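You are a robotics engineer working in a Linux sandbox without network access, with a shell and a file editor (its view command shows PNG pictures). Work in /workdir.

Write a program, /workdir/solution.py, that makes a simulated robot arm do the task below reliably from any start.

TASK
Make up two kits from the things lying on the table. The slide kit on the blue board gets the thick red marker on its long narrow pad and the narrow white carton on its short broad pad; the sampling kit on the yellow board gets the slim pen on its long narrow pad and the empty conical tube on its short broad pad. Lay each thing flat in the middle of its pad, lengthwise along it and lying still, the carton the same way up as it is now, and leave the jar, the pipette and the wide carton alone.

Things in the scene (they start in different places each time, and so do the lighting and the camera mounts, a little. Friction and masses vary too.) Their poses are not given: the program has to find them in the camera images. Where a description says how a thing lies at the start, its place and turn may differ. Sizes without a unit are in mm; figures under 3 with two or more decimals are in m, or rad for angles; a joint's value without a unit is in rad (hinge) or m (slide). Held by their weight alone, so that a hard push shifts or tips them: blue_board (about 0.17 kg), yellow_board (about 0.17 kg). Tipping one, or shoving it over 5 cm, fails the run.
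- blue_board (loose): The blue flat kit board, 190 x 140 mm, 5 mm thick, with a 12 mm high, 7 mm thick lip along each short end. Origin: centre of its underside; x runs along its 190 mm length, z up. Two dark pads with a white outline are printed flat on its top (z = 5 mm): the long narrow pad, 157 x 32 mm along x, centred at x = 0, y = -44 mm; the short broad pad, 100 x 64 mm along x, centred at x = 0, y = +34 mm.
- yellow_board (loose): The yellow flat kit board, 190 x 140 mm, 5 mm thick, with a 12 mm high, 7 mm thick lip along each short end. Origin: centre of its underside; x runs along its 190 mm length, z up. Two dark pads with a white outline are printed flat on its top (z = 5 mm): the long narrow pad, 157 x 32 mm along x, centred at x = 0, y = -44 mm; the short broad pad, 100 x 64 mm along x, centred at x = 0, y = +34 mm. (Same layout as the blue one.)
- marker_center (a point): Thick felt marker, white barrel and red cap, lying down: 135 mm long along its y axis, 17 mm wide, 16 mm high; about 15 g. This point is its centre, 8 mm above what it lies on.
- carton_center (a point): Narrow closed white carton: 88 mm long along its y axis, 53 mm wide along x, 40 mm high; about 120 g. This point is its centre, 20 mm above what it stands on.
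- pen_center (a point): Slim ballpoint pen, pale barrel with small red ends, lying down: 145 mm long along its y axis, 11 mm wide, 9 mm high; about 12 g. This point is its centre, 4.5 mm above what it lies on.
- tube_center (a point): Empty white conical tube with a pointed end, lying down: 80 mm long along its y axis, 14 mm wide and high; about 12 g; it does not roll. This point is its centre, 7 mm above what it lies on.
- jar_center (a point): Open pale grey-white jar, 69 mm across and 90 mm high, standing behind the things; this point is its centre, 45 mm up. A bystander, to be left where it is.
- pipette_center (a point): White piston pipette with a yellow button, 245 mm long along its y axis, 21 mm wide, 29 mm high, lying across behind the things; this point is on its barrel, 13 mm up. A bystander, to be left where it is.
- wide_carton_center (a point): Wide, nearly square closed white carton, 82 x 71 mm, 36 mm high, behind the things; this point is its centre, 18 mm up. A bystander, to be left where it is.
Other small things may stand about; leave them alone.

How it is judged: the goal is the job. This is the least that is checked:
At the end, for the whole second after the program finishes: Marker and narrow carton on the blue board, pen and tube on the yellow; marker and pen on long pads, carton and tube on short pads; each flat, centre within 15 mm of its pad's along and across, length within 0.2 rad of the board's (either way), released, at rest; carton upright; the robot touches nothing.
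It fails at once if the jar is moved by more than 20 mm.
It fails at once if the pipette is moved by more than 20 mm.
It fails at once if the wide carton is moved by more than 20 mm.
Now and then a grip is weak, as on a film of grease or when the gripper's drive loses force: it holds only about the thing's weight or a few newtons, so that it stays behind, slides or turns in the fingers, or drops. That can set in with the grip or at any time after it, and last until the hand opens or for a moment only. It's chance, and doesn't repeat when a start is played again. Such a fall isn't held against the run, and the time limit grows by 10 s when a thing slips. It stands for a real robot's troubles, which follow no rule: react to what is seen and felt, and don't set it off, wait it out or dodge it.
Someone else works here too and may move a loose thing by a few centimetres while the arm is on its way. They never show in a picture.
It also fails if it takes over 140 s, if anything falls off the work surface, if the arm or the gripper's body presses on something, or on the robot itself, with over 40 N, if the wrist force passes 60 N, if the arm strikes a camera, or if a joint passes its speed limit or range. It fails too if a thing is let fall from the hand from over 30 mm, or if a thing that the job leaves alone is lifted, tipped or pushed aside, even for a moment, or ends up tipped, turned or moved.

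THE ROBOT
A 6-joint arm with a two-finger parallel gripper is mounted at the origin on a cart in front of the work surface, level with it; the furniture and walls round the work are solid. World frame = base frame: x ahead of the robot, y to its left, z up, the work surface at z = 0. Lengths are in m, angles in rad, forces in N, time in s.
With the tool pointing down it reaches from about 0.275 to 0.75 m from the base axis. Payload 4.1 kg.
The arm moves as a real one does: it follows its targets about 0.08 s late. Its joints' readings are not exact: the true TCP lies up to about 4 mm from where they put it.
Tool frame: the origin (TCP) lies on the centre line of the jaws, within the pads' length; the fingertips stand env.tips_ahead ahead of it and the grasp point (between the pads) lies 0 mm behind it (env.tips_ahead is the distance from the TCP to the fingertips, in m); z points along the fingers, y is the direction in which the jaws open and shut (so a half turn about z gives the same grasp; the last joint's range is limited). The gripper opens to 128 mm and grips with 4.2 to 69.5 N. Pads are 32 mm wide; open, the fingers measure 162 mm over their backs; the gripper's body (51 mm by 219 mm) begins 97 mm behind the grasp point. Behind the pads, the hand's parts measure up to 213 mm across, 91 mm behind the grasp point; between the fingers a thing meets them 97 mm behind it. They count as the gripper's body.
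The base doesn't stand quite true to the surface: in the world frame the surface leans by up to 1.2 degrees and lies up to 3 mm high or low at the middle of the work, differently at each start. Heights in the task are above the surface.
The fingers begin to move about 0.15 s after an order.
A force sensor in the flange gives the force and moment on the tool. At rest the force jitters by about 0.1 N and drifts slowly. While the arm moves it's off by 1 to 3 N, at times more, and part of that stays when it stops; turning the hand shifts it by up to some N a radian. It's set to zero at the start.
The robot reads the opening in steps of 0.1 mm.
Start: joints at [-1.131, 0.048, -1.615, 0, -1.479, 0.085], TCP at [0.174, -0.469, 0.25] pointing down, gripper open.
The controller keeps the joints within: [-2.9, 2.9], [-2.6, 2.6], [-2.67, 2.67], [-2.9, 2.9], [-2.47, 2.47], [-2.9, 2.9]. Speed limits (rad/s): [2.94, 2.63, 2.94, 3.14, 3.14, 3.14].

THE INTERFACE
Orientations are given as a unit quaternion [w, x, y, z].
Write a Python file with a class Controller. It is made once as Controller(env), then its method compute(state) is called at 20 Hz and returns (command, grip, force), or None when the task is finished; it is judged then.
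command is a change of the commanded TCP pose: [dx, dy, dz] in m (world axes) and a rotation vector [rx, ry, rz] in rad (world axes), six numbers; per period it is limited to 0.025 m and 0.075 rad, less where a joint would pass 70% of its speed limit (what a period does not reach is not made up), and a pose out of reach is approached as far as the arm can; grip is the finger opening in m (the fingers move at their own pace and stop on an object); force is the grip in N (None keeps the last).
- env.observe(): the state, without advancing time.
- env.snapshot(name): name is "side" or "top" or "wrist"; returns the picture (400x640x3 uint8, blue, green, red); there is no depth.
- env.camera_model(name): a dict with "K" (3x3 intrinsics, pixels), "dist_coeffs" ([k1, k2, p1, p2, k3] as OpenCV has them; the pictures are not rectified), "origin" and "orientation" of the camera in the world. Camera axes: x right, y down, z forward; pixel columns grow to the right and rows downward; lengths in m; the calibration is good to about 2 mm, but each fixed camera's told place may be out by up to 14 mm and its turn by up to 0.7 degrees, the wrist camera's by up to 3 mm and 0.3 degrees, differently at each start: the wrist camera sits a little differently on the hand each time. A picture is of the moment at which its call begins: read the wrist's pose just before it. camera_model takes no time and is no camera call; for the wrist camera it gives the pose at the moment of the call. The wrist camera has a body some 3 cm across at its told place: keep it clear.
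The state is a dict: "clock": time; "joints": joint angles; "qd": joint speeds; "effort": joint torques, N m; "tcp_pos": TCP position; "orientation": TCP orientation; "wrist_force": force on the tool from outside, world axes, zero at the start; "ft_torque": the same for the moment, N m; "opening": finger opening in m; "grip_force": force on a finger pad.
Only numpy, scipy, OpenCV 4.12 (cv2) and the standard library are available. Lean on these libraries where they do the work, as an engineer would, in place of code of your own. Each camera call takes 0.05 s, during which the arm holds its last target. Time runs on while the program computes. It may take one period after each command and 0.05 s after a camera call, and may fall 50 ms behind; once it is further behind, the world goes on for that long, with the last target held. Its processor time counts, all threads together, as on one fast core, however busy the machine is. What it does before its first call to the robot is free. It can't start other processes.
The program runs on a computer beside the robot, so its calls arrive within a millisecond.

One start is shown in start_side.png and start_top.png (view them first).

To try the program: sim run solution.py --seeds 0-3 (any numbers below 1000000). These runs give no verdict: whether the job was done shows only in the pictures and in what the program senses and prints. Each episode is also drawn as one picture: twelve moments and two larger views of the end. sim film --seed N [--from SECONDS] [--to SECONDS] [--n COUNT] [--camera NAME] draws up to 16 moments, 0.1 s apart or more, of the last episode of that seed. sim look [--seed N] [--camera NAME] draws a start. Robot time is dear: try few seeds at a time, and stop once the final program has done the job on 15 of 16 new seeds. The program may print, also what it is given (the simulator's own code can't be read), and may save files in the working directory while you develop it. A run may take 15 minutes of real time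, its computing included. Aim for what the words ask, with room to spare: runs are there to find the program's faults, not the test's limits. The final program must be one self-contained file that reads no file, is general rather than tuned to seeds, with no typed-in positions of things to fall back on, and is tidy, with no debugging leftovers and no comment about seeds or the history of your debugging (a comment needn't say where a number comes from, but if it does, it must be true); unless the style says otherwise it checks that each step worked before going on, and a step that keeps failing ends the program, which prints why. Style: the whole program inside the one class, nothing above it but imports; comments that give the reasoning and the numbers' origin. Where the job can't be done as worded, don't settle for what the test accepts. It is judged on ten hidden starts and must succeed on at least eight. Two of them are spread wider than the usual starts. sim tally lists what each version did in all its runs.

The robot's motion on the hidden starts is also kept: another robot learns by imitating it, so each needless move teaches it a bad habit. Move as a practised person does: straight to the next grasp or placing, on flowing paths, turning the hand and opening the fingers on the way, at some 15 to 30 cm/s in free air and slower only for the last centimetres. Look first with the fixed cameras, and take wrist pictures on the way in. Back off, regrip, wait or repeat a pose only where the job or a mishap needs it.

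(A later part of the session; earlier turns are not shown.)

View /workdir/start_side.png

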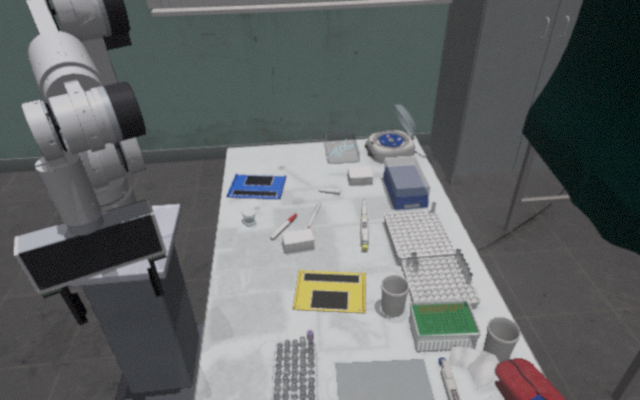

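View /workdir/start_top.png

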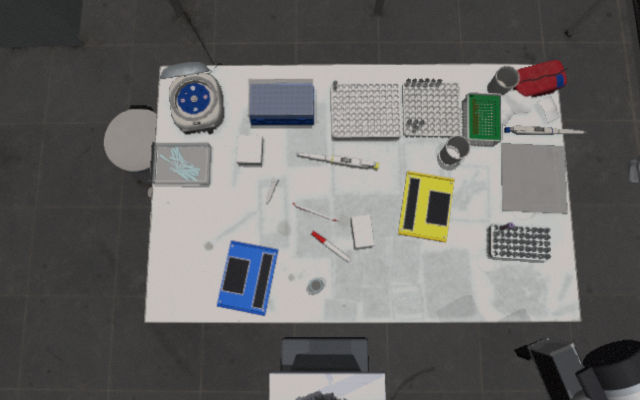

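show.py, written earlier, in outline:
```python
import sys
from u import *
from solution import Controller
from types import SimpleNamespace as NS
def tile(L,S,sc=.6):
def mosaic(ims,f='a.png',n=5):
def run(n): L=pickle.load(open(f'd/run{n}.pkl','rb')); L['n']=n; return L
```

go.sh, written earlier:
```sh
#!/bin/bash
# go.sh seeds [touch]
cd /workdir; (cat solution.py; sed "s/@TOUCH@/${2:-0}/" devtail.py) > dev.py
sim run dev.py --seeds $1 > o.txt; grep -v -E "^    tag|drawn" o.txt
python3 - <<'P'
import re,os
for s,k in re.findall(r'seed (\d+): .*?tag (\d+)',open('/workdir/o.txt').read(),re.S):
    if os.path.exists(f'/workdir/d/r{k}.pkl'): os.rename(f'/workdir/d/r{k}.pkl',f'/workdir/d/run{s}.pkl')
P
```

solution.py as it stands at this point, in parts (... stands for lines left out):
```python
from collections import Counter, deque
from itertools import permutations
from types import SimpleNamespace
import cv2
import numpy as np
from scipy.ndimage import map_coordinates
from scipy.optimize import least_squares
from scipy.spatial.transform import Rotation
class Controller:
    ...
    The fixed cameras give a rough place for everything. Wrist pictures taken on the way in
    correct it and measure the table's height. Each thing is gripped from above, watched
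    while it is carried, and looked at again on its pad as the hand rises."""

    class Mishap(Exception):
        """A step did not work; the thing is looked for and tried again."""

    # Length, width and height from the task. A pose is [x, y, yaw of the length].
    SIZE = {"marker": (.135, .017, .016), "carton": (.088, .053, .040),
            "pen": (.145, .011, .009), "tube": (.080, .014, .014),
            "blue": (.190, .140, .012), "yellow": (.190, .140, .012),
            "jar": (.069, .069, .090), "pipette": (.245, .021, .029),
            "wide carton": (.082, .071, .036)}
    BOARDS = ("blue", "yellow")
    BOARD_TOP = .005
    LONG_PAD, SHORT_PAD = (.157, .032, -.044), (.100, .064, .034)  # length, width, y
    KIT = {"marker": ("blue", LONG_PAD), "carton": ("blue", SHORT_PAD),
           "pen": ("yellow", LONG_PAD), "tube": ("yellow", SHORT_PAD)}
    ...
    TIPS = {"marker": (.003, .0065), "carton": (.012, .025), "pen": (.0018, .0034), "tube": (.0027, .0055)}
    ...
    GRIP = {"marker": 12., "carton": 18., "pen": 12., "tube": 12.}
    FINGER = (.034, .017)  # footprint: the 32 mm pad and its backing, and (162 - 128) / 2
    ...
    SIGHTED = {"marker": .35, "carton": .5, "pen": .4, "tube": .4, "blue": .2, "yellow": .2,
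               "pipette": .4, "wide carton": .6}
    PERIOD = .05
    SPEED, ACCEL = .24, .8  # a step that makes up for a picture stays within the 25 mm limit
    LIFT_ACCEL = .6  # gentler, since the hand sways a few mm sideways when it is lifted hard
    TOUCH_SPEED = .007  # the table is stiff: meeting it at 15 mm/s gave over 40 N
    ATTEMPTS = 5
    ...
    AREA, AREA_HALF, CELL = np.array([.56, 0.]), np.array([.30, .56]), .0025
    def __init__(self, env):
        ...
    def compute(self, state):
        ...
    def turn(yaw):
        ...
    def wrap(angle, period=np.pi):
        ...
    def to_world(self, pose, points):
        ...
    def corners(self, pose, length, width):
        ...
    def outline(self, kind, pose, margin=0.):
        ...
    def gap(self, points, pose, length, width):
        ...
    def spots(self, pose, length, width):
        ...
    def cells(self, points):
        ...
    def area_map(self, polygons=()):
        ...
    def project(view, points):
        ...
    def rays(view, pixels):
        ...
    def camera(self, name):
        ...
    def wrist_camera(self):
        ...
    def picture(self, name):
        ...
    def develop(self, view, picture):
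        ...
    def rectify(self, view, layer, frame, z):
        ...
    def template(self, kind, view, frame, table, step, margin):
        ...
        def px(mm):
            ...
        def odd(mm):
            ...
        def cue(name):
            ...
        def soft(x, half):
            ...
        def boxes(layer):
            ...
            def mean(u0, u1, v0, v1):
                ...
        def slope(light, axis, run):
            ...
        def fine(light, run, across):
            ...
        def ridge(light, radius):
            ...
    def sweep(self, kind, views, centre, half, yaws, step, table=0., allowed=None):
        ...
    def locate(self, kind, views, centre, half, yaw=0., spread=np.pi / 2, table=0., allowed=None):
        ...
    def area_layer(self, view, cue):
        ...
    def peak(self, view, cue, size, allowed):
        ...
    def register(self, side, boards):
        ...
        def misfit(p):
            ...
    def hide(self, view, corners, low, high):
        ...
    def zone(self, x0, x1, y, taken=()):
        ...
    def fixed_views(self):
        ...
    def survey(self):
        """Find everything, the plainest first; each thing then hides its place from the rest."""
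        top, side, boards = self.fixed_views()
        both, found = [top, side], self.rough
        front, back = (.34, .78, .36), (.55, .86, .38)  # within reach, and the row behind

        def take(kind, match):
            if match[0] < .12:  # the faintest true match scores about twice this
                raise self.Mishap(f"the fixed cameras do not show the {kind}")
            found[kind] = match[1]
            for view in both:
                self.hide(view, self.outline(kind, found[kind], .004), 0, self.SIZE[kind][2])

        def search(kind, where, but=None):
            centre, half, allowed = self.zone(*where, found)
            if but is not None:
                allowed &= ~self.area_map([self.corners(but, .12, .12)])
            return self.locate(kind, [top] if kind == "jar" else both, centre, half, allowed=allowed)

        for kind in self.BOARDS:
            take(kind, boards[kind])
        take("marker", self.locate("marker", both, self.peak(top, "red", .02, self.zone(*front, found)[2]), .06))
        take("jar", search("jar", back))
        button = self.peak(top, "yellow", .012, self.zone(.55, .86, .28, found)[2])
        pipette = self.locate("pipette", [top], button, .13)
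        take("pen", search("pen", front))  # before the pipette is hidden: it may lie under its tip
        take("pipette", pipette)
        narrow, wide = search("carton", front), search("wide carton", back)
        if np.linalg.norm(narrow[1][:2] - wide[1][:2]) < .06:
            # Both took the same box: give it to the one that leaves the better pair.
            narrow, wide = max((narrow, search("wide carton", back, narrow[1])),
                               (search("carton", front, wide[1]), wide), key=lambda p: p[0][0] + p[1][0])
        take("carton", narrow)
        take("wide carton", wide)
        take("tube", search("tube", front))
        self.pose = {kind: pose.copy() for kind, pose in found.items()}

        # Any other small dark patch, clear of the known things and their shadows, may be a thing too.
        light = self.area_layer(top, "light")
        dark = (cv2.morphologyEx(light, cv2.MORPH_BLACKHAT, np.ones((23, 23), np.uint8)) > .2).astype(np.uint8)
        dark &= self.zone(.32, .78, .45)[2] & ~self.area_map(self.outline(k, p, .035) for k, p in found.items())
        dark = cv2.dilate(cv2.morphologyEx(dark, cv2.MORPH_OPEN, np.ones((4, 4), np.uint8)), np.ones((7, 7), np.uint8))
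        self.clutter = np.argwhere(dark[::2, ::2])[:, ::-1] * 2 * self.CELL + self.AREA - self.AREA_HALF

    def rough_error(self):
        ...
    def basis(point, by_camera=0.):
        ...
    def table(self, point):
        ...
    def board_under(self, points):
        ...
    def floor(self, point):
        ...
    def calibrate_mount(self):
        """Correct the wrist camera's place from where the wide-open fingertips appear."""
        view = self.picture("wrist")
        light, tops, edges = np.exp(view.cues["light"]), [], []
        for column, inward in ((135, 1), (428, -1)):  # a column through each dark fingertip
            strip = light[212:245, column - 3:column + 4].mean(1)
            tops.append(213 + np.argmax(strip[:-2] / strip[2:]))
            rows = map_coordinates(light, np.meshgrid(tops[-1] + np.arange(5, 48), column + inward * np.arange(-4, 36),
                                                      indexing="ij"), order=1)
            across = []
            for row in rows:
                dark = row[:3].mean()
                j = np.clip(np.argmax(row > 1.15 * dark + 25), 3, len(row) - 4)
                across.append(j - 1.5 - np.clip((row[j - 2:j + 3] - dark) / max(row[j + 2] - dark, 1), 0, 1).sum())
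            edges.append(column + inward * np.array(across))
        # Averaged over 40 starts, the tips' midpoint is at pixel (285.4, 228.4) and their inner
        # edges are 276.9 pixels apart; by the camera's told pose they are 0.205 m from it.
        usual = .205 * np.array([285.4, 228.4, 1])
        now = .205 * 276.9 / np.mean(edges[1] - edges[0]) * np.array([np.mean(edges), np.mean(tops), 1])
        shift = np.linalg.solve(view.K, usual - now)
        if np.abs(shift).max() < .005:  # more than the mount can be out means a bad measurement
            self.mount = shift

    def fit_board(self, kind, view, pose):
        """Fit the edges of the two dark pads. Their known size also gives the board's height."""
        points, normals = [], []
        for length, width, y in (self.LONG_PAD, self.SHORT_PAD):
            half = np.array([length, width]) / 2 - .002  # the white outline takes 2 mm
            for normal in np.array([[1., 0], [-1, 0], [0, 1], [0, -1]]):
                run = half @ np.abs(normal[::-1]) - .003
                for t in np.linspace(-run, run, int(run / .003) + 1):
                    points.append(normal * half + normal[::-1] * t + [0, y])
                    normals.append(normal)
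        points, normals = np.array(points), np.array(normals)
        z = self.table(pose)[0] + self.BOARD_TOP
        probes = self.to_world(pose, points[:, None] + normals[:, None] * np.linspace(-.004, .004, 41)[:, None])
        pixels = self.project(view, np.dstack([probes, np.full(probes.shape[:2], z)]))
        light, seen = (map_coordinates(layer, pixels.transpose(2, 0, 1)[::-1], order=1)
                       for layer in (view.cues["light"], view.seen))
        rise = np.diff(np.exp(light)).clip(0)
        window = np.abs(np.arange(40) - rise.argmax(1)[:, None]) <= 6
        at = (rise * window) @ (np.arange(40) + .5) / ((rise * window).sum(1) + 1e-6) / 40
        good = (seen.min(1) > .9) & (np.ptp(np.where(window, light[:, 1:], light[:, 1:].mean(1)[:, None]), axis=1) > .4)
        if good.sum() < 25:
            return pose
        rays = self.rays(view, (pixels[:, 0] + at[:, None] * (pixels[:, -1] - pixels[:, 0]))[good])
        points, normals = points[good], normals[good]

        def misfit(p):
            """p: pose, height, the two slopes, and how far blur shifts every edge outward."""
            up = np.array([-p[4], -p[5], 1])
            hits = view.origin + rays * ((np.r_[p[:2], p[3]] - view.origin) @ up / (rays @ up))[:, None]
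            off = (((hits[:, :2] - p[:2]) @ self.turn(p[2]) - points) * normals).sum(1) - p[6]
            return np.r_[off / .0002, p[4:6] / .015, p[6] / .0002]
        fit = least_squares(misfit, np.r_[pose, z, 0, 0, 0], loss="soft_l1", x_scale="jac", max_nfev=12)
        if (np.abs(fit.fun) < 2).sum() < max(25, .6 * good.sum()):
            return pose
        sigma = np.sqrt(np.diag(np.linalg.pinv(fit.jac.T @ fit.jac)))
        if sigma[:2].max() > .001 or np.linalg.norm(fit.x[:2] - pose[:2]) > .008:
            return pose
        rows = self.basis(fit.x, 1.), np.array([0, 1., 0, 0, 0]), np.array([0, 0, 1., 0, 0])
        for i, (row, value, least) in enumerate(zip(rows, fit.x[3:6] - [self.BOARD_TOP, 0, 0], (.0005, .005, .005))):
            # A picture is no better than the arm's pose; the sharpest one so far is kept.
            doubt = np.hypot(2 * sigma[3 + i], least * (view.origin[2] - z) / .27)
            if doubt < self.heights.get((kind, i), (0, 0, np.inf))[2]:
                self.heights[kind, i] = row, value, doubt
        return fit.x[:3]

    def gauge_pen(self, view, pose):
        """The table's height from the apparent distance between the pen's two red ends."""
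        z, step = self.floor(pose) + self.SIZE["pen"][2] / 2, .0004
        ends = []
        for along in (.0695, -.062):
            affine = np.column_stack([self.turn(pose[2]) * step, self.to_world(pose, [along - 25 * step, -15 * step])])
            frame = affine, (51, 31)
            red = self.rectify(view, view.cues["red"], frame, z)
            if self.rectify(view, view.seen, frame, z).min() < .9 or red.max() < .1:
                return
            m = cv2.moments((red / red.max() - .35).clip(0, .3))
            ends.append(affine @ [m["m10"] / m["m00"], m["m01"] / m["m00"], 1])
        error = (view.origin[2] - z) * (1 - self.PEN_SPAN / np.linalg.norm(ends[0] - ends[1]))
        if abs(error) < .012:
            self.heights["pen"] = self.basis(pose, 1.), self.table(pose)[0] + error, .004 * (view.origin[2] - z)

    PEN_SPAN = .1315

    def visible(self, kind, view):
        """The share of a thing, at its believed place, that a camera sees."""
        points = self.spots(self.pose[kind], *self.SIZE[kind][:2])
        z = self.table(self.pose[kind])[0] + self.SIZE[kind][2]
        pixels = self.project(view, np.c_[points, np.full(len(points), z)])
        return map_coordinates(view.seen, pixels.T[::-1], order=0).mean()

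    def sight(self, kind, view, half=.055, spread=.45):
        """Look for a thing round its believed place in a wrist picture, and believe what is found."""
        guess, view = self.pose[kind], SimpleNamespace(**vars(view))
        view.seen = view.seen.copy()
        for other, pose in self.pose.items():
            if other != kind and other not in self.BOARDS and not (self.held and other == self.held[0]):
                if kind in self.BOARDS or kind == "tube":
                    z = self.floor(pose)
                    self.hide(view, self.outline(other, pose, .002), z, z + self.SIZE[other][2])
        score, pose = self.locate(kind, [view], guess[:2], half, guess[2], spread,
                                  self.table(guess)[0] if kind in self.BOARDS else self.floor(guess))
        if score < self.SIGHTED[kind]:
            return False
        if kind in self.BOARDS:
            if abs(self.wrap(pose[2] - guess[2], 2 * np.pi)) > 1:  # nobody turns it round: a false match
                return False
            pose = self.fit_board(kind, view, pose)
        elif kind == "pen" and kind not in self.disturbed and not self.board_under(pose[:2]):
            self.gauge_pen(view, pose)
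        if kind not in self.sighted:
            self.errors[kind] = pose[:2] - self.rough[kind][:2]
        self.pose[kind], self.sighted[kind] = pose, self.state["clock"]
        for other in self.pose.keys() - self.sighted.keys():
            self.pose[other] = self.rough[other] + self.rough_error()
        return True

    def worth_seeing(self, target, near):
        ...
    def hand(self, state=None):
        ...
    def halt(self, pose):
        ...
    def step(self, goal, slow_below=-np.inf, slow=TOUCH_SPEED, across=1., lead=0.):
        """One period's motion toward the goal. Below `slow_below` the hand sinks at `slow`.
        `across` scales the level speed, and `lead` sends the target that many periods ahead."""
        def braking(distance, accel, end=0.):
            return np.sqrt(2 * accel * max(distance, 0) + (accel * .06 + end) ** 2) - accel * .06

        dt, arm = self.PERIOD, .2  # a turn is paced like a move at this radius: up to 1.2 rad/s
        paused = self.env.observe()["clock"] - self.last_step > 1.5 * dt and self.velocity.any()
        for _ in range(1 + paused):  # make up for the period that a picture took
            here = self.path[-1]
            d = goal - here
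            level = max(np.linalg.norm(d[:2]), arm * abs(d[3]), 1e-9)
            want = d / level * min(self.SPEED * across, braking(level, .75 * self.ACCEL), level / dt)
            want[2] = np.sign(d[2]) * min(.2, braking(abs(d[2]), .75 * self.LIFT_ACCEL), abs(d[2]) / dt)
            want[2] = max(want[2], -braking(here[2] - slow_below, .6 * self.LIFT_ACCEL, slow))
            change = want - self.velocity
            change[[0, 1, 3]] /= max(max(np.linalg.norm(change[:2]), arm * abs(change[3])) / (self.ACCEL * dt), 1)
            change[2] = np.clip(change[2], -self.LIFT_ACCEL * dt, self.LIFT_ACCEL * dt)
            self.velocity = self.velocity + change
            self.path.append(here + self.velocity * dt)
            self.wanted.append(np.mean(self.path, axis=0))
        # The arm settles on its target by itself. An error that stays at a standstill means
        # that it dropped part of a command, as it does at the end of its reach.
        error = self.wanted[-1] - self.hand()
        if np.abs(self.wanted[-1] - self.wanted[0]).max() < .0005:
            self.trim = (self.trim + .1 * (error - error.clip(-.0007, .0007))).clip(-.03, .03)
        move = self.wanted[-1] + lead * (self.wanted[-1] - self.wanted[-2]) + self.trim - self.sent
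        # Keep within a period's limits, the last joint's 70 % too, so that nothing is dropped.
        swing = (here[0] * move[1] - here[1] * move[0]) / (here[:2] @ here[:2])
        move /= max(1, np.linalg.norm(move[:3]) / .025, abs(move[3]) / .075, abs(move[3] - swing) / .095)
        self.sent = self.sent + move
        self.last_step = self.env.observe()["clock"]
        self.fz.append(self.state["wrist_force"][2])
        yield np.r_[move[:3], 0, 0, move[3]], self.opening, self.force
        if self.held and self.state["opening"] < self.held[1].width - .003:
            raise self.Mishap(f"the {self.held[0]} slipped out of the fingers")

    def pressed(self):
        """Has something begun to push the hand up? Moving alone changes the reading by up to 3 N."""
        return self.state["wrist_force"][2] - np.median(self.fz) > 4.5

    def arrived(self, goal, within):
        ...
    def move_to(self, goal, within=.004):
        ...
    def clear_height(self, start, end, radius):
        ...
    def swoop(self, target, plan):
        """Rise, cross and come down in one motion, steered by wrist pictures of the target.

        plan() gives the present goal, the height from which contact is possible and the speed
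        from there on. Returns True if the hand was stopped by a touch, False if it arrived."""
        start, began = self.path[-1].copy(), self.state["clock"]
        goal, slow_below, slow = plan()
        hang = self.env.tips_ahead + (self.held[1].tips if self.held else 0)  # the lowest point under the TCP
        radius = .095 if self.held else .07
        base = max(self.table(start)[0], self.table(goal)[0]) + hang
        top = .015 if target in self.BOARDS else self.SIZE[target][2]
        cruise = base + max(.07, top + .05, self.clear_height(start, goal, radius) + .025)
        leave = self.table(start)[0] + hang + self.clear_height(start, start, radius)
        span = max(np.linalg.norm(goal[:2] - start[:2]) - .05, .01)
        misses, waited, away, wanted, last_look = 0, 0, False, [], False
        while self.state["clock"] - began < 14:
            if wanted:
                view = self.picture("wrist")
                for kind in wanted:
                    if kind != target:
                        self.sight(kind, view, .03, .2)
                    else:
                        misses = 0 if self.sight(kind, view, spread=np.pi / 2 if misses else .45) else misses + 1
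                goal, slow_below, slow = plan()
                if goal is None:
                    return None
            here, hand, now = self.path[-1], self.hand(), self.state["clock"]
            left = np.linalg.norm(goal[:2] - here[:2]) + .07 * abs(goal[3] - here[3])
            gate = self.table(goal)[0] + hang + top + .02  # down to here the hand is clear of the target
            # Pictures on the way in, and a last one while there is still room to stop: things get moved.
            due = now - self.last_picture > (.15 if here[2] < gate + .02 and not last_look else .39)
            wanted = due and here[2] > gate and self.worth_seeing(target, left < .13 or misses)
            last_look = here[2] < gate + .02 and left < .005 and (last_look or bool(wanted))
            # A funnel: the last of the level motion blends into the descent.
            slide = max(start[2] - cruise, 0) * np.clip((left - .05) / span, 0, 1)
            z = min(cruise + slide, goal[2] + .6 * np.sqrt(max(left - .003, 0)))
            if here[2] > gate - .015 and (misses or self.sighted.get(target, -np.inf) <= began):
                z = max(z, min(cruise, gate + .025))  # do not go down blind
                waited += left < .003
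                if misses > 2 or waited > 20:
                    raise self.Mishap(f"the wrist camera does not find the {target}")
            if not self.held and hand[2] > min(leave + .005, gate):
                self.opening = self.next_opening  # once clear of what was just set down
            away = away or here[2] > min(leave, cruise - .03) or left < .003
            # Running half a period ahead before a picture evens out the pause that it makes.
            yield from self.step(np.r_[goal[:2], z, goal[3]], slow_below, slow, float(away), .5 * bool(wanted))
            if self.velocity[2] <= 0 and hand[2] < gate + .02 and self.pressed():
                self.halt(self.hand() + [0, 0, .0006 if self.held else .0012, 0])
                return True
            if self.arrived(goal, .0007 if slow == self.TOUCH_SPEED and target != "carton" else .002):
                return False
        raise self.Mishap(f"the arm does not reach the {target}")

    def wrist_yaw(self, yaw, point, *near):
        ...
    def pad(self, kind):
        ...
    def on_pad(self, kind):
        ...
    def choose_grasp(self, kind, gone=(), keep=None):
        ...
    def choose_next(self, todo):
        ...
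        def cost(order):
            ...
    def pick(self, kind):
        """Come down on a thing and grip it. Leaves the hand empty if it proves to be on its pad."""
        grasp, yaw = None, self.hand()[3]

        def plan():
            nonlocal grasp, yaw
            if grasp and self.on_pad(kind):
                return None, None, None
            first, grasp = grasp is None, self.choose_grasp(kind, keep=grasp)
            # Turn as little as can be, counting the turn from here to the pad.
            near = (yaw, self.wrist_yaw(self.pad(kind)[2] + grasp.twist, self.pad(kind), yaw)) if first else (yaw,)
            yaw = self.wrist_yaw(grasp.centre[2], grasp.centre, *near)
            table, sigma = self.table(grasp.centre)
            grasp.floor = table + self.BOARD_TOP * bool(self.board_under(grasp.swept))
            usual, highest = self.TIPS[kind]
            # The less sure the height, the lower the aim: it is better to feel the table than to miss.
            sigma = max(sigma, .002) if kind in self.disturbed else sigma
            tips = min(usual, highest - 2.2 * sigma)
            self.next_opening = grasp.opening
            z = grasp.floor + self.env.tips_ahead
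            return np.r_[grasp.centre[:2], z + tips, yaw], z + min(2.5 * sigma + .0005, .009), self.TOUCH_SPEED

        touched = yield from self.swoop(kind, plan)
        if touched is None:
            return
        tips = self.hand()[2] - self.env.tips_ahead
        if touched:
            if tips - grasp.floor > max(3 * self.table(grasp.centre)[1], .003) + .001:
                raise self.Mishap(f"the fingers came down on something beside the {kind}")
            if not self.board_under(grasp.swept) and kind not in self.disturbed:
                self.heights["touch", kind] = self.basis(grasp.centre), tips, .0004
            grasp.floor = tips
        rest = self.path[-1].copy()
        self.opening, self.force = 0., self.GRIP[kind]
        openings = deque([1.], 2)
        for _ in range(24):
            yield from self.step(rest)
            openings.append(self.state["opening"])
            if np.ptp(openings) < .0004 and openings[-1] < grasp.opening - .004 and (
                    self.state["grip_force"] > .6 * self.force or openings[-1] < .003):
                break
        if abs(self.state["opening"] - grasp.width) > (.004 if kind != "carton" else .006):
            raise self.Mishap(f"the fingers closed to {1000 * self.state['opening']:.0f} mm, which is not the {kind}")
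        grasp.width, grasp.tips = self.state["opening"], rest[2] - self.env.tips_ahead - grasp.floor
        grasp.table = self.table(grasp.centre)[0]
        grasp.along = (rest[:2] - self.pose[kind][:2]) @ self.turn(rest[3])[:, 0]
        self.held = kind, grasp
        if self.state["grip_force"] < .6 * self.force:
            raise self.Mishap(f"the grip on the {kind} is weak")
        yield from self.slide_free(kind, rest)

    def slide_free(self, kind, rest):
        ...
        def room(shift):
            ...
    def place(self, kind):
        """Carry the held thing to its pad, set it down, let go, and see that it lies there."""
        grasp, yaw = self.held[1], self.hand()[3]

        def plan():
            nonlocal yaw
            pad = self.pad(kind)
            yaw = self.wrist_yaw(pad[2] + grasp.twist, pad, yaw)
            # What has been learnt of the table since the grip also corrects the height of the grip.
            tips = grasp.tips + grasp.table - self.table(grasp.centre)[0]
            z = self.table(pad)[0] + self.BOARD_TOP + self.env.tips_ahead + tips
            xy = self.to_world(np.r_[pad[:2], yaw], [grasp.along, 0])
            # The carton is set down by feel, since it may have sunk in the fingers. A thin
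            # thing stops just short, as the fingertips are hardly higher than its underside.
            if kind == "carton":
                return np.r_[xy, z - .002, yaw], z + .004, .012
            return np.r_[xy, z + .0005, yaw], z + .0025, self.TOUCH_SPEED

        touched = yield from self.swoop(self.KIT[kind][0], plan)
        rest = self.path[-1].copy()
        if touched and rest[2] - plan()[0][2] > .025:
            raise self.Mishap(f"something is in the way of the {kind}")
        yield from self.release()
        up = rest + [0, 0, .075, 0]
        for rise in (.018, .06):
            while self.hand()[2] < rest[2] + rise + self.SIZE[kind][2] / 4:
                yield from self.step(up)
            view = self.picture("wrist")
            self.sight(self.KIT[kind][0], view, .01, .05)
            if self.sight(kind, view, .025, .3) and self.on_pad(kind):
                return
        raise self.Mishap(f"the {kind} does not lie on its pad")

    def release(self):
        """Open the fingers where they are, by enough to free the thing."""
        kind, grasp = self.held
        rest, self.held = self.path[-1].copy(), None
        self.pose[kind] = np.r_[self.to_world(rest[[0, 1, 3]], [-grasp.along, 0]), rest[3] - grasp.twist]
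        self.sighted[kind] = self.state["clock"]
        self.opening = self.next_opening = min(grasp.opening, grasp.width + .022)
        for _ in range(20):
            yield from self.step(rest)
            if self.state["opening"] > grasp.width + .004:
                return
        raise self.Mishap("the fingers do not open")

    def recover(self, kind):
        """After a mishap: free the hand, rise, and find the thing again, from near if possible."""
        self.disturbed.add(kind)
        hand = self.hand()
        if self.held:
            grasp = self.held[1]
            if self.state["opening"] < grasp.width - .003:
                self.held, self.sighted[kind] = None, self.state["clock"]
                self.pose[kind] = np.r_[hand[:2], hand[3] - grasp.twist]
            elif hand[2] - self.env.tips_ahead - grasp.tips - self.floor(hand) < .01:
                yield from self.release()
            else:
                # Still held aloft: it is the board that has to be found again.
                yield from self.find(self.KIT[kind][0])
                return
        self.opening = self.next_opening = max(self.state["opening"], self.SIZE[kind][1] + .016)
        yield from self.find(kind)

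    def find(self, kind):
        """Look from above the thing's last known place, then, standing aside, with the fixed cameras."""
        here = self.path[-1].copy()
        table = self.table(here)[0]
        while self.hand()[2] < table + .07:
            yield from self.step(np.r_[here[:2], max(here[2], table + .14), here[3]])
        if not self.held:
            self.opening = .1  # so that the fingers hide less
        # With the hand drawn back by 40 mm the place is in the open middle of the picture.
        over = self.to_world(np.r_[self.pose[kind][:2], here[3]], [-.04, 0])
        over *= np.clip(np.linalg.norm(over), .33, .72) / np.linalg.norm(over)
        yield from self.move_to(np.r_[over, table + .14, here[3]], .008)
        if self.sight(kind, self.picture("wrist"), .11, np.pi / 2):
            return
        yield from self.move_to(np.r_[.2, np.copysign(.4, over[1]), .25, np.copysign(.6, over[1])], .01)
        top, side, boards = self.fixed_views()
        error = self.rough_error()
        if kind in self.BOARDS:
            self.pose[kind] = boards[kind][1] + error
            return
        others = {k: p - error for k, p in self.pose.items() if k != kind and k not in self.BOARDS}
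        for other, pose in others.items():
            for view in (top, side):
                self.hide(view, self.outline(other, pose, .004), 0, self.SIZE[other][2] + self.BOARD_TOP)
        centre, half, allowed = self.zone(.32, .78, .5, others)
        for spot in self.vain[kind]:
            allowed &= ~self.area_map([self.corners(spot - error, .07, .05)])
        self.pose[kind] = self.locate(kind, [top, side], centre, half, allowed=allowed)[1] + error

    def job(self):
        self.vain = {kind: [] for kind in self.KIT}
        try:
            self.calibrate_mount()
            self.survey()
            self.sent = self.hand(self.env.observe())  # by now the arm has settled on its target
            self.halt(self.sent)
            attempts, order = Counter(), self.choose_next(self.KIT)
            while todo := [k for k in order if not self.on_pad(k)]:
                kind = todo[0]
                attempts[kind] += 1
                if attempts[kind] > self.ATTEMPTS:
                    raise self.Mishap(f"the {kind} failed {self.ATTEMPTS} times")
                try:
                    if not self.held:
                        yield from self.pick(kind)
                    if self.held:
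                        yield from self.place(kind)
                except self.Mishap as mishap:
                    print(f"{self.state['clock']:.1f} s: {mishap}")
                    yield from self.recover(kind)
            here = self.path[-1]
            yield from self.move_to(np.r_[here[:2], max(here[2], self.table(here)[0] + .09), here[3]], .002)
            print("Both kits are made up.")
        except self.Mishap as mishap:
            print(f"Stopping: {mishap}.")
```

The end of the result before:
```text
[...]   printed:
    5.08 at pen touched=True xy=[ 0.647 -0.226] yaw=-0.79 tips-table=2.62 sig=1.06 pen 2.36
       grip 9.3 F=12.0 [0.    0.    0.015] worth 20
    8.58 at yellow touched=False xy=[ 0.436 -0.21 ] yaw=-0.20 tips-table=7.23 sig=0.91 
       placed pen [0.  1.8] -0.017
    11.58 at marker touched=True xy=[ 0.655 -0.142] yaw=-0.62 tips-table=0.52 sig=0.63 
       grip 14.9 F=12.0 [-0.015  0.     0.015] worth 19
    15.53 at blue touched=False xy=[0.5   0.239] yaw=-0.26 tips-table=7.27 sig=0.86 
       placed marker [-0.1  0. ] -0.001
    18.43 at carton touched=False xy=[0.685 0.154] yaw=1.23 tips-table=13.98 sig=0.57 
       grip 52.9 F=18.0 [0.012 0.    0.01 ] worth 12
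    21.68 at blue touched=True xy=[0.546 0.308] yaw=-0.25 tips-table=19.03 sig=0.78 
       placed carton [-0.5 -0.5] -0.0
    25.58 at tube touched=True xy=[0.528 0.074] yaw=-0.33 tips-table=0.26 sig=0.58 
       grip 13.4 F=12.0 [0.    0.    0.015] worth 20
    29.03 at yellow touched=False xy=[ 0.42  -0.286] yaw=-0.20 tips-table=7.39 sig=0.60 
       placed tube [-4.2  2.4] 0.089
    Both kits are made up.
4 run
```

```bash
cd /workdir; cat > hz.py <<'E'
from show import *
for n in sys.argv[1:]:
    L=run(n); H=L['arr'][-1][3]; out=[]
    for k,r,h,hh in L['arr']:
        if r and k in('pen','tube','marker'):
            c.heights={a:b for a,b in H.items() if a[0] in c.BOARDS}; z,sg=c.table(h)
            out.append(f"{k} r={np.hypot(*h[:2]):.2f} x={h[0]:.2f} {1e3*(h[2]-.011-z):.1f}+-{1e3*sg:.1f}"+(f" (pen {1e3*(h[2]-.011-hh['pen'][1]):.1f})" if k=='pen' and 'pen' in hh else ''))
    print(n,(L['mount']*1e3).round(1),out); print('   ',{a:(round(float(b[1]*1e3),1),round(float(b[2]*1e3),1)) for a,b in H.items() if a[0] in c.BOARDS})
E
python3 hz.py 0 1 3 4; python3 - <<'E'
from show import *
L=run(2); A=[tile(L,S) for S in L['sights'] if 8<S['t']<14]
L=run(1); A+=[tile(L,S) for S in L['sights'] if 10<S['t']<16]
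mosaic(A); plot(L,9,17)
E
```

View /workdir/a.png

View /workdir/b.png

```text
0 [-0.7 -2.   0. ] ['pen r=0.64 x=0.63 2.4+-1.4 (pen 1.0)', 'marker r=0.44 x=0.44 1.8+-1.0', 'tube r=0.53 x=0.53 2.2+-0.9']
    {('yellow', 0): (0.8, 0.7), ('yellow', 1): (0.7, 6.2), ('yellow', 2): (15.3, 6.9), ('blue', 0): (5.8, 1.6), ('blue', 1): (0.6, 19.1), ('blue', 2): (12.3, 22.1)}
1 [ 2.  -1.3 -0.1] ['tube r=0.60 x=0.57 2.0+-1.0', 'tube r=0.60 x=0.57 1.9+-1.0', 'marker r=0.50 x=0.46 1.2+-0.7', 'pen r=0.65 x=0.65 1.4+-1.3 (pen 2.0)']
    {('blue', 0): (3.8, 0.6), ('blue', 1): (-12.1, 9.4), ('blue', 2): (0.1, 10.6), ('yellow', 0): (3.4, 0.6), ('yellow', 1): (-18.9, 7.1), ('yellow', 2): (4.0, 7.9)}
3 [-0.  -0.2  1.1] ['pen r=0.61 x=0.61 2.8+-1.0 (pen 4.3)', 'tube r=0.70 x=0.70 2.7+-1.4', 'marker r=0.59 x=0.55 2.0+-0.7']
    {('blue', 0): (-7.6, 0.8), ('blue', 1): (25.1, 8.0), ('blue', 2): (5.7, 9.7), ('yellow', 0): (-1.1, 0.6), ('yellow', 1): (17.3, 6.4), ('yellow', 2): (6.9, 8.6)}
4 [-0.1  1.2 -2.4] ['pen r=0.69 x=0.65 2.6+-1.4 (pen 2.4)', 'marker r=0.67 x=0.66 2.4+-1.3', 'tube r=0.53 x=0.53 1.2+-0.7']
    {('yellow', 0): (7.1, 0.6), ('yellow', 1): (-12.4, 6.6), ('yellow', 2): (-1.0, 8.6), ('blue', 0): (4.4, 0.7), ('blue', 1): (-13.6, 6.9), ('blue', 2): (1.4, 7.6)}
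```

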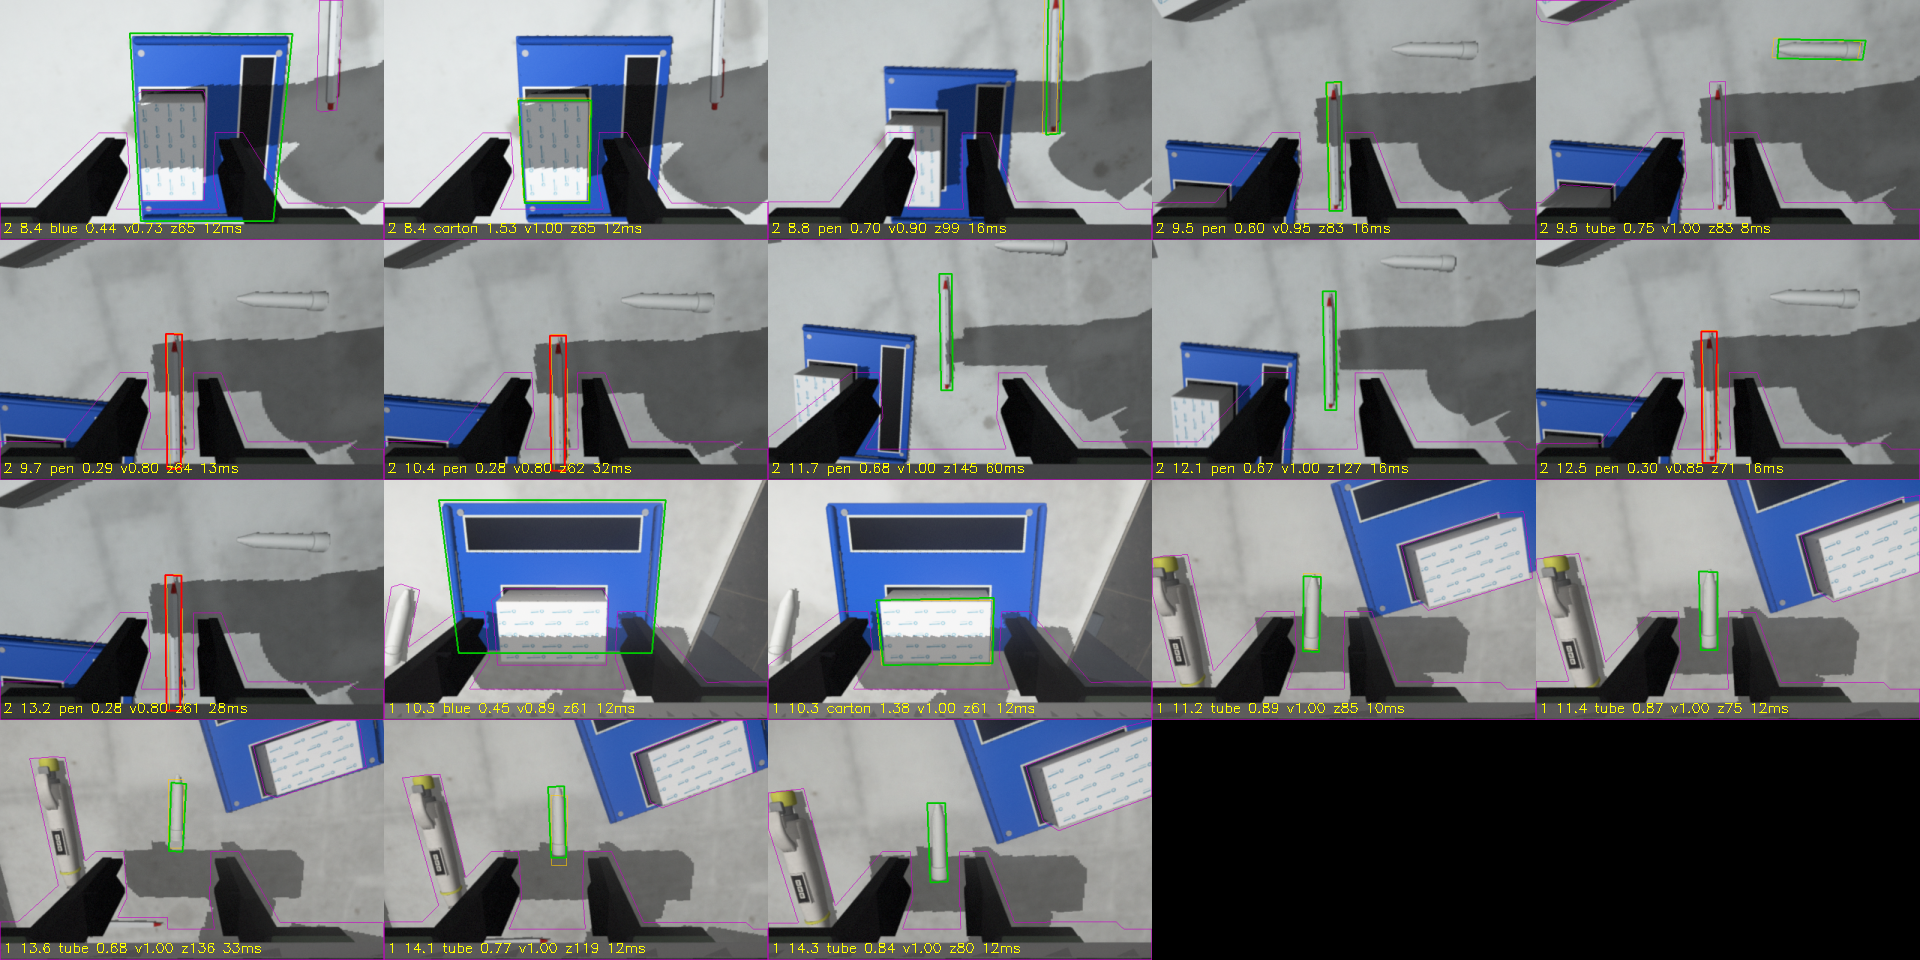

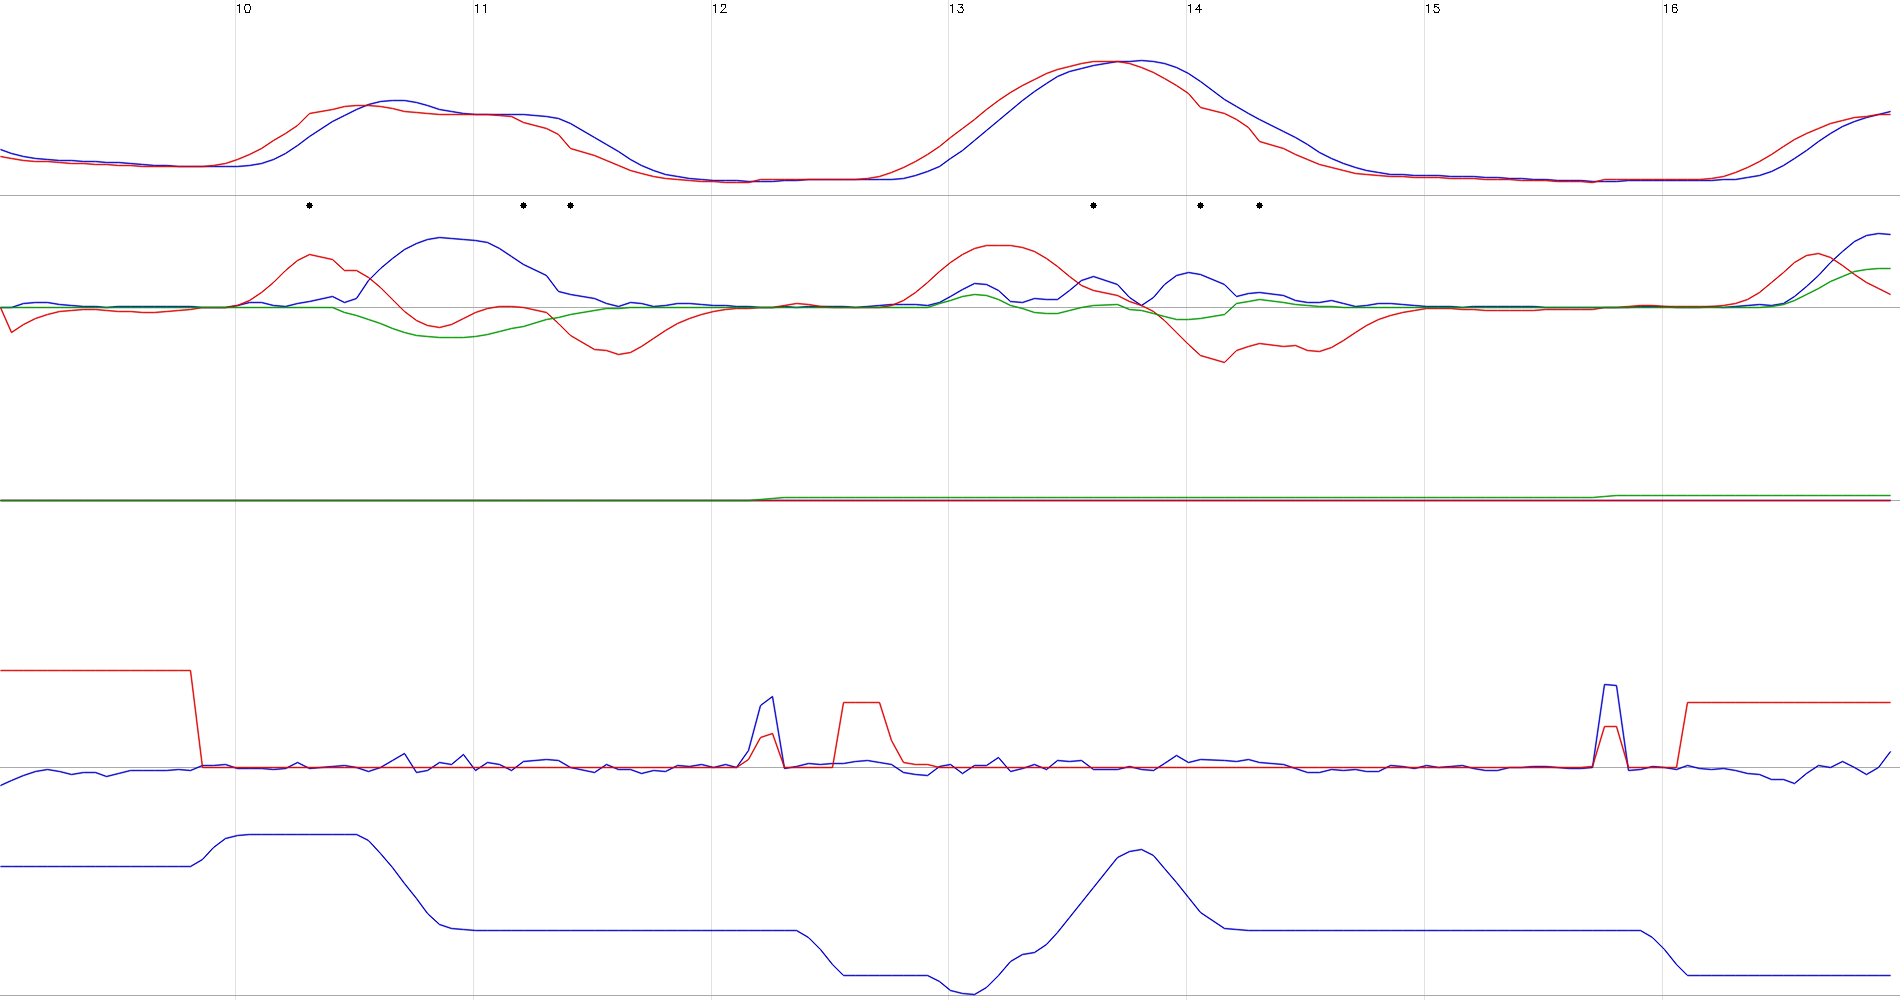

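```bash
cd /workdir; cat > ed.py <<'E'
s=open('/workdir/solution.py').read()
def rep(a,b):
    global s
    assert s.count(a)==1,(s.count(a),a); s=s.replace(a,b)
def between(a,b,new):
    global s
    i=s.index(a); j=s.index(b,i); s=s[:i]+new+s[j:]
def save(): open('/workdir/solution.py','w').write(s)
E
python3 - <<'E'
from ed import *
between('    def gauge_pen(','    def visible(','')
between('        if score < self.SIGHTED[kind]:','        if kind not in self.sighted:','''        if score < self.SIGHTED[kind]:
            # With an end behind the hand a long thing scores low, but can be seen not to have moved.
            off = np.abs((pose - guess)[:2] @ self.turn(guess[2]))
            if not (kind in self.sighted and score > .6 * self.SIGHTED[kind] and self.visible(kind, view) < .97
                    and (off < [.012, .005]).all() and abs(self.wrap(pose[2] - guess[2])) < .1):
                return False
            pose = guess
        elif kind in self.BOARDS:
            if abs(self.wrap(pose[2] - guess[2], 2 * np.pi)) > 1:  # nobody turns it round: a false match
                return False
            pose = self.fit_board(kind, view, pose)
            for thing in self.KIT:  # what lies on a board goes with it
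                if self.board_under(self.pose[thing][:2]) == kind:
                    local = (self.pose[thing] - guess)[:2] @ self.turn(guess[2])
                    self.pose[thing] = np.r_[self.to_world(pose, local), self.pose[thing][2] + pose[2] - guess[2]]
''')
rep('''        rows = self.basis(fit.x, 1.)''','''        # Touches with the fingertips found the table 2 mm higher than this fit does.
        values = fit.x[3:6] + [.002 - self.BOARD_TOP, 0, 0]
        rows = self.basis(fit.x, 1.)''')
rep("zip(rows, fit.x[3:6] - [self.BOARD_TOP, 0, 0], ","zip(rows, values, ")
rep('''        self.pose = {kind: pose.copy() for kind, pose in found.items()}
''','''        self.pose = {kind: pose.copy() for kind, pose in found.items()}
        self.next_best = lambda kind: take(kind, search(kind, front))
''')
rep('''        leave = self.table(start)[0] + hang + self.clear_height(start, start, radius)
''','''        leave = min(self.table(start)[0] + hang + max(.02, self.clear_height(start, start, radius + .04)), cruise - .015)
''')
rep("here[2] > min(leave, cruise - .03) or","here[2] > leave or")
rep('''                z = max(z, min(cruise, gate + .025))  # do not go down blind
''','''                z = max(z, cruise + .015 * misses)  # do not go down blind; more is seen from higher up
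''')
rep("self.sighted.get(target, -np.inf) <= began):","self.sighted.get(target, -np.inf) <= began):")
rep('''            if here[2] > gate - .015 and (misses or''','''            if (here[2] > gate - .015 or not looked) and (misses or''')
rep('''        misses, waited, away, wanted, last_look = 0, 0, False, [], False
''','''        misses, waited, away, wanted, looked, last_look = 0, 0, False, [], False, False
''')
rep('''                view = self.picture("wrist")
                for kind in wanted:''','''                view, looked = self.picture("wrist"), True
                for kind in wanted:''')
rep("spread=np.pi / 2 if misses else .45)","spread=np.pi / 2 if misses or kind in self.disturbed else .45)")
rep('''                    raise self.Mishap(f"the wrist camera does not find the {target}")''','''                    raise self.Lost(f"the wrist camera does not find the {target}")''')
rep('''    # Length, width and height''','''    class Lost(Mishap):
        """A thing is not where it was believed to be."""

    # Length, width and height''')
rep('''            raise self.Mishap(f"the {self.held[0]} slipped out of the fingers")
''','''            raise self.Mishap(f"the {self.held[0]} slipped out of the fingers")
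        # A grip that fails before the thing is off the table is simply taken again.
        if self.held and self.state["grip_force"] < .3 * self.force and (
                np.linalg.norm(self.hand()[:3] - self.held[1].where) < .004):
            raise self.Mishap(f"the grip on the {self.held[0]} is weak")
''')
rep('''        if self.state["grip_force"] < .6 * self.force:
            raise self.Mishap(f"the grip on the {kind} is weak")
''','')
rep("grasp.table = self.table(grasp.centre)[0]","grasp.where, grasp.table = rest[:3], self.table(grasp.centre)[0]")
between("        up = rest + [0, 0, .075, 0]",'    def release(','''        # Look as soon as the camera sees past the fingers, and once more from higher up if in doubt.
        for height, rise in ((.08, .018), (.115, .065)):
            while self.hand()[2] < rest[2] + rise:
                yield from self.step(np.r_[rest[:2], self.table(rest)[0] + height, rest[3]])
            view = self.picture("wrist")
            self.sight(self.KIT[kind][0], view, .01, .05)
            if self.sight(kind, view, .025, .3) and self.on_pad(kind):
                return
        raise self.Mishap(f"the {kind} does not lie on its pad")

''')
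between('    def recover(','    def find(','''    def recover(self, kind, mishap):
        """After a mishap: free the hand if need be, and get a new belief of where the thing is."""
        hand = self.hand()
        if self.held:
            grasp = self.held[1]
            if self.state["opening"] < grasp.width - .003:
                # It fell about where the hand is. The next approach starts with a look.
                self.held = None
                self.pose[kind] = np.r_[self.to_world(hand[[0, 1, 3]], [-grasp.along, 0]), hand[3] - grasp.twist]
            elif np.linalg.norm(hand[:3] - grasp.where) < .005:
                self.halt(np.r_[grasp.where, hand[3]])
                yield from self.release()
            else:
                # Still held aloft: it is the board that has to be found again.
                yield from self.find(self.KIT[kind][0])
                return
        if kind in self.sighted:
            self.disturbed.add(kind)
        self.opening = self.next_opening = max(self.state["opening"], self.SIZE[kind][1] + .016)
        if isinstance(mishap, self.Lost):
            yield from self.find(kind)

''')
rep('''            return
        yield from self.move_to(np.r_[.2, np''','''            return
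        if kind in self.KIT and kind not in self.sighted:  # the first match was a false one
            self.next_best(kind)
            self.pose[kind] = self.rough[kind] + self.rough_error()
            return
        yield from self.move_to(np.r_[.2, np''')
rep('''        for spot in self.vain[kind]:
            allowed &= ~self.area_map([self.corners(spot - error, .07, .05)])
''','')
rep("        self.vain = {kind: [] for kind in self.KIT}\n","")
rep("self.recover(kind)","self.recover(kind, mishap)")
save()
E
sed -i "s/, 'pen %.2f'.*else '')/)/" devtail.py; ./go.sh 2,5-9 || ./go.sh 5-9
```

```text
seed 2: ran (32.02 s, 1.52 s of it while the program computed)
  peaks (forces smoothed over 0.04 s; joint_speed as a share of its limit): {'wrist_N': 21.37, 'joint_speed': 0.49}; upsets: ['marker was moved 19 mm at 13.0 s']
  printed:
    5.02 at carton touched=False xy=[0.483 0.   ] yaw=-0.24 tips-table=13.76 sig=3.12
       grip 52.9 F=17.9 [0.    0.    0.015] worth 20
    8.42 at blue touched=False xy=[0.483 0.304] yaw=-0.25 tips-table=14.30 sig=1.50
       placed carton [ 6. -0.] 0.0
    11.32 at pen touched=False xy=[0.534 0.141] yaw=-0.15 tips-table=0.50 sig=1.47
       grip 9.6 F=12.0 [0.    0.    0.006] worth 8
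    15.32 at yellow touched=False xy=[ 0.526 -0.306] yaw=-0.27 tips-table=6.08 sig=0.82
       placed pen [-10.   0.] 0.0
    17.92 at marker touched=False xy=[ 0.615 -0.213] yaw=0.45 tips-table=3.69 sig=0.88
       grip 15.5 F=12.0 [0.    0.    0.015] worth 20
    22.42 at blue touched=False xy=[0.463 0.229] yaw=-0.25 tips-table=9.05 sig=1.29
       placed marker [ 0. -2.] 0.0
    25.72 at tube touched=False xy=[0.634 0.034] yaw=-1.74 tips-table=3.35 sig=1.15
       grip 13.4 F=12.0 [0.    0.    0.015] worth 20
    29.67 at yellow touched=False xy=[ 0.505 -0.381] yaw=-0.28 tips-table=8.70 sig=0.78
       placed tube [-3.  1.] -0.0
    Both kits are made up.
seed 5: ran (32.42 s, 1.38 s of it while the program computed)
  peaks (forces smoothed over 0.04 s; joint_speed as a share of its limit): {'wrist_N': 10.85, 'joint_speed': 0.45}
  printed:
    5.53 at carton touched=False xy=[0.444 0.183] yaw=0.96 tips-table=13.97 sig=2.95
       grip 52.9 F=18.0 [0.    0.    0.015] worth 20
    9.62 at blue touched=False xy=[ 0.404 -0.238] yaw=-0.14 tips-table=16.45 sig=1.21
       placed carton [ 3. -4.] 0.0
    12.72 at marker touched=False xy=[ 0.64  -0.198] yaw=0.02 tips-table=3.05 sig=1.86
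       grip 15.5 F=12.0 [0.    0.    0.015] worth 20
    16.23 at blue touched=False xy=[ 0.394 -0.315] yaw=-0.13 tips-table=8.40 sig=1.31
       placed marker [ 1. -1.] -0.018
    19.82 at tube touched=False xy=[ 0.559 -0.021] yaw=0.67 tips-table=1.93 sig=1.83
       grip 13.4 F=12.0 [0.    0.    0.015] worth 20
    23.38 at yellow touched=False xy=[0.511 0.308] yaw=-0.28 tips-table=5.49 sig=0.89
       placed tube [-1.  2.] 0.0
    26.52 at pen touched=False xy=[0.604 0.064] yaw=-0.38 tips-table=1.94 sig=0.95
       grip 9.2 F=11.7 [0.    0.    0.015] worth 20
    30.12 at yellow touched=False xy=[0.532 0.384] yaw=-0.28 tips-table=7.35 sig=0.77
       placed pen [0. 2.] -0.017
    Both kits are made up.
seed 6: ran (31.18 s, 1.33 s of it while the program computed)
  peaks (forces smoothed over 0.04 s; joint_speed as a share of its limit): {'wrist_N': 8.66, 'joint_speed': 0.53}
  printed:
    4.68 at carton touched=False xy=[ 0.63  -0.226] yaw=-1.83 tips-table=13.87 sig=1.62
       grip 52.9 F=18.0 [0.    0.    0.015] worth 20
    9.98 at blue touched=True xy=[0.434 0.404] yaw=-0.08 tips-table=19.21 sig=1.28
       placed carton [ 1.1 -4.1] -0.0
    12.93 at marker touched=False xy=[0.452 0.196] yaw=-0.20 tips-table=3.69 sig=1.01
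       grip 15.6 F=12.0 [0.    0.    0.015] worth 20
    15.53 at blue touched=False xy=[0.427 0.327] yaw=-0.07 tips-table=9.08 sig=1.16
       placed marker [ 2. -0.] 0.018
    18.98 at pen touched=False xy=[0.619 0.079] yaw=1.11 tips-table=1.01 sig=1.39
       grip 9.4 F=12.0 [0.    0.    0.015] worth 20
    22.48 at yellow touched=False xy=[ 0.457 -0.212] yaw=-0.11 tips-table=6.34 sig=0.90
       placed pen [-8.  2.] -0.017
    25.53 at tube touched=False xy=[ 0.623 -0.063] yaw=-0.17 tips-table=3.26 sig=1.18
       grip 13.4 F=12.0 [0.    0.    0.015] worth 20
    28.88 at yellow touched=False xy=[ 0.449 -0.29 ] yaw=-0.11 tips-table=8.64 sig=0.78
       placed tube [-3.  1.] -0.0
    Both kits are made up.
seed 7: ran (36.68 s, 1.38 s of it while the program computed)
  peaks (forces smoothed over 0.04 s; joint_speed as a share of its limit): {'wrist_N': 15.31, 'joint_speed': 0.52}
  printed:
    5.23 at carton touched=False xy=[ 0.647 -0.043] yaw=-1.21 tips-table=13.85 sig=3.28
       grip 52.9 F=17.9 [0.    0.    0.015] worth 20
    8.58 at blue touched=True xy=[ 0.549 -0.312] yaw=-0.17 tips-table=15.09 sig=0.84
       placed carton [ 0.1 -1.1] 0.0
    11.63 at tube touched=False xy=[ 0.654 -0.174] yaw=1.05 tips-table=3.23 sig=1.26
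       grip 13.4 F=12.0 [0.    0.    0.015] worth 20
    12.2 s: the grip on the tube is weak
    14.43 at tube touched=True xy=[ 0.655 -0.175] yaw=1.08 tips-table=1.65 sig=1.26
       grip 13.4 F=12.1 [0.    0.    0.015] worth 20
    19.38 at yellow touched=False xy=[0.452 0.376] yaw=0.19 tips-table=6.26 sig=0.90
       placed tube [-3.  1.] 0.03
    22.03 at marker touched=False xy=[0.421 0.145] yaw=0.00 tips-table=3.66 sig=0.98
       grip 15.4 F=12.0 [0.    0.    0.015] worth 20
    26.28 at blue touched=True xy=[ 0.536 -0.388] yaw=-0.17 tips-table=9.86 sig=0.88
       placed marker [-0.2 -1.1] 0.0
    30.08 at pen touched=False xy=[ 0.455 -0.08 ] yaw=-1.41 tips-table=1.72 sig=0.98
       grip 9.4 F=12.0 [0.    0.    0.015] worth 20
    34.33 at yellow touched=False xy=[0.438 0.452] yaw=0.19 tips-table=7.39 sig=0.79
       placed pen [5. 2.] -0.0
    Both kits are made up.
seed 8: ran (32.32 s, 1.52 s of it while the program computed)
  peaks (forces smoothed over 0.04 s; joint_speed as a share of its limit): {'wrist_N': 15.57, 'joint_speed': 0.54}; upsets: ['marker was moved 16 mm at 4.3 s']
  printed:
    5.47 at carton touched=False xy=[ 0.68  -0.112] yaw=-1.60 tips-table=13.82 sig=1.71
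       grip 52.9 F=17.9 [0.    0.    0.006] worth 10
    10.12 at blue touched=True xy=[0.478 0.368] yaw=0.16 tips-table=17.37 sig=1.17
       placed carton [ 2.8 -3.5] -0.0
    13.82 at marker touched=False xy=[0.577 0.004] yaw=-0.25 tips-table=3.69 sig=0.93
       grip 15.6 F=11.9 [0.    0.    0.015] worth 20
    17.12 at blue touched=False xy=[0.491 0.291] yaw=0.17 tips-table=9.07 sig=1.06
       placed marker [-0.  -1.1] 0.036
    19.98 at pen touched=False xy=[0.617 0.154] yaw=0.78 tips-table=1.48 sig=1.17
       grip 9.4 F=12.0 [0.    0.    0.015] worth 20
    23.93 at yellow touched=False xy=[ 0.555 -0.263] yaw=-0.08 tips-table=6.49 sig=0.94
       placed pen [-8.  2.] -0.017
    26.93 at tube touched=False xy=[ 0.466 -0.146] yaw=-1.23 tips-table=3.35 sig=0.93
       grip 13.4 F=12.0 [0.    0.    0.015] worth 20
    29.98 at yellow touched=False xy=[ 0.549 -0.341] yaw=-0.09 tips-table=8.67 sig=0.77
       placed tube [-3.  2.] 0.0
    Both kits are made up.
seed 9: ran (31.02 s, 1.47 s of it while the program computed)
  peaks (forces smoothed over 0.04 s; joint_speed as a share of its limit): {'wrist_N': 25.54, 'joint_speed': 0.55}; upsets: ['marker was moved 22 mm at 4.5 s']
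  printed:
    4.32 at carton touched=False xy=[ 0.444 -0.165] yaw=0.03 tips-table=13.87 sig=3.82
       grip 52.9 F=18.0 [0.    0.    0.015] worth 20
    7.17 at blue touched=True xy=[ 0.572 -0.285] yaw=0.16 tips-table=11.58 sig=0.91
       placed carton [ 2.4 -2.3] 0.0
    9.97 at marker touched=False xy=[ 0.62  -0.108] yaw=0.87 tips-table=3.51 sig=1.48
       grip 15.4 F=12.0 [0.    0.    0.015] worth 20
    13.62 at blue touched=False xy=[ 0.583 -0.361] yaw=0.16 tips-table=8.98 sig=1.02
       placed marker [0. 2.] -0.018
    18.02 at tube touched=False xy=[0.491 0.064] yaw=1.48 tips-table=0.66 sig=2.45
       grip 13.4 F=12.0 [0.    0.    0.015] worth 20
    21.42 at yellow touched=False xy=[0.491 0.323] yaw=0.24 tips-table=5.06 sig=0.84
       placed tube [-2.  1.] 0.0
    24.97 at pen touched=False xy=[0.663 0.082] yaw=-1.04 tips-table=1.89 sig=0.91
       grip 8.8 F=11.9 [0.    0.    0.015] worth 20
    28.67 at yellow touched=False xy=[0.472 0.399] yaw=0.24 tips-table=7.36 sig=0.75
       placed pen [ 9. -0.] -0.017
    Both kits are made up.
6 run
```

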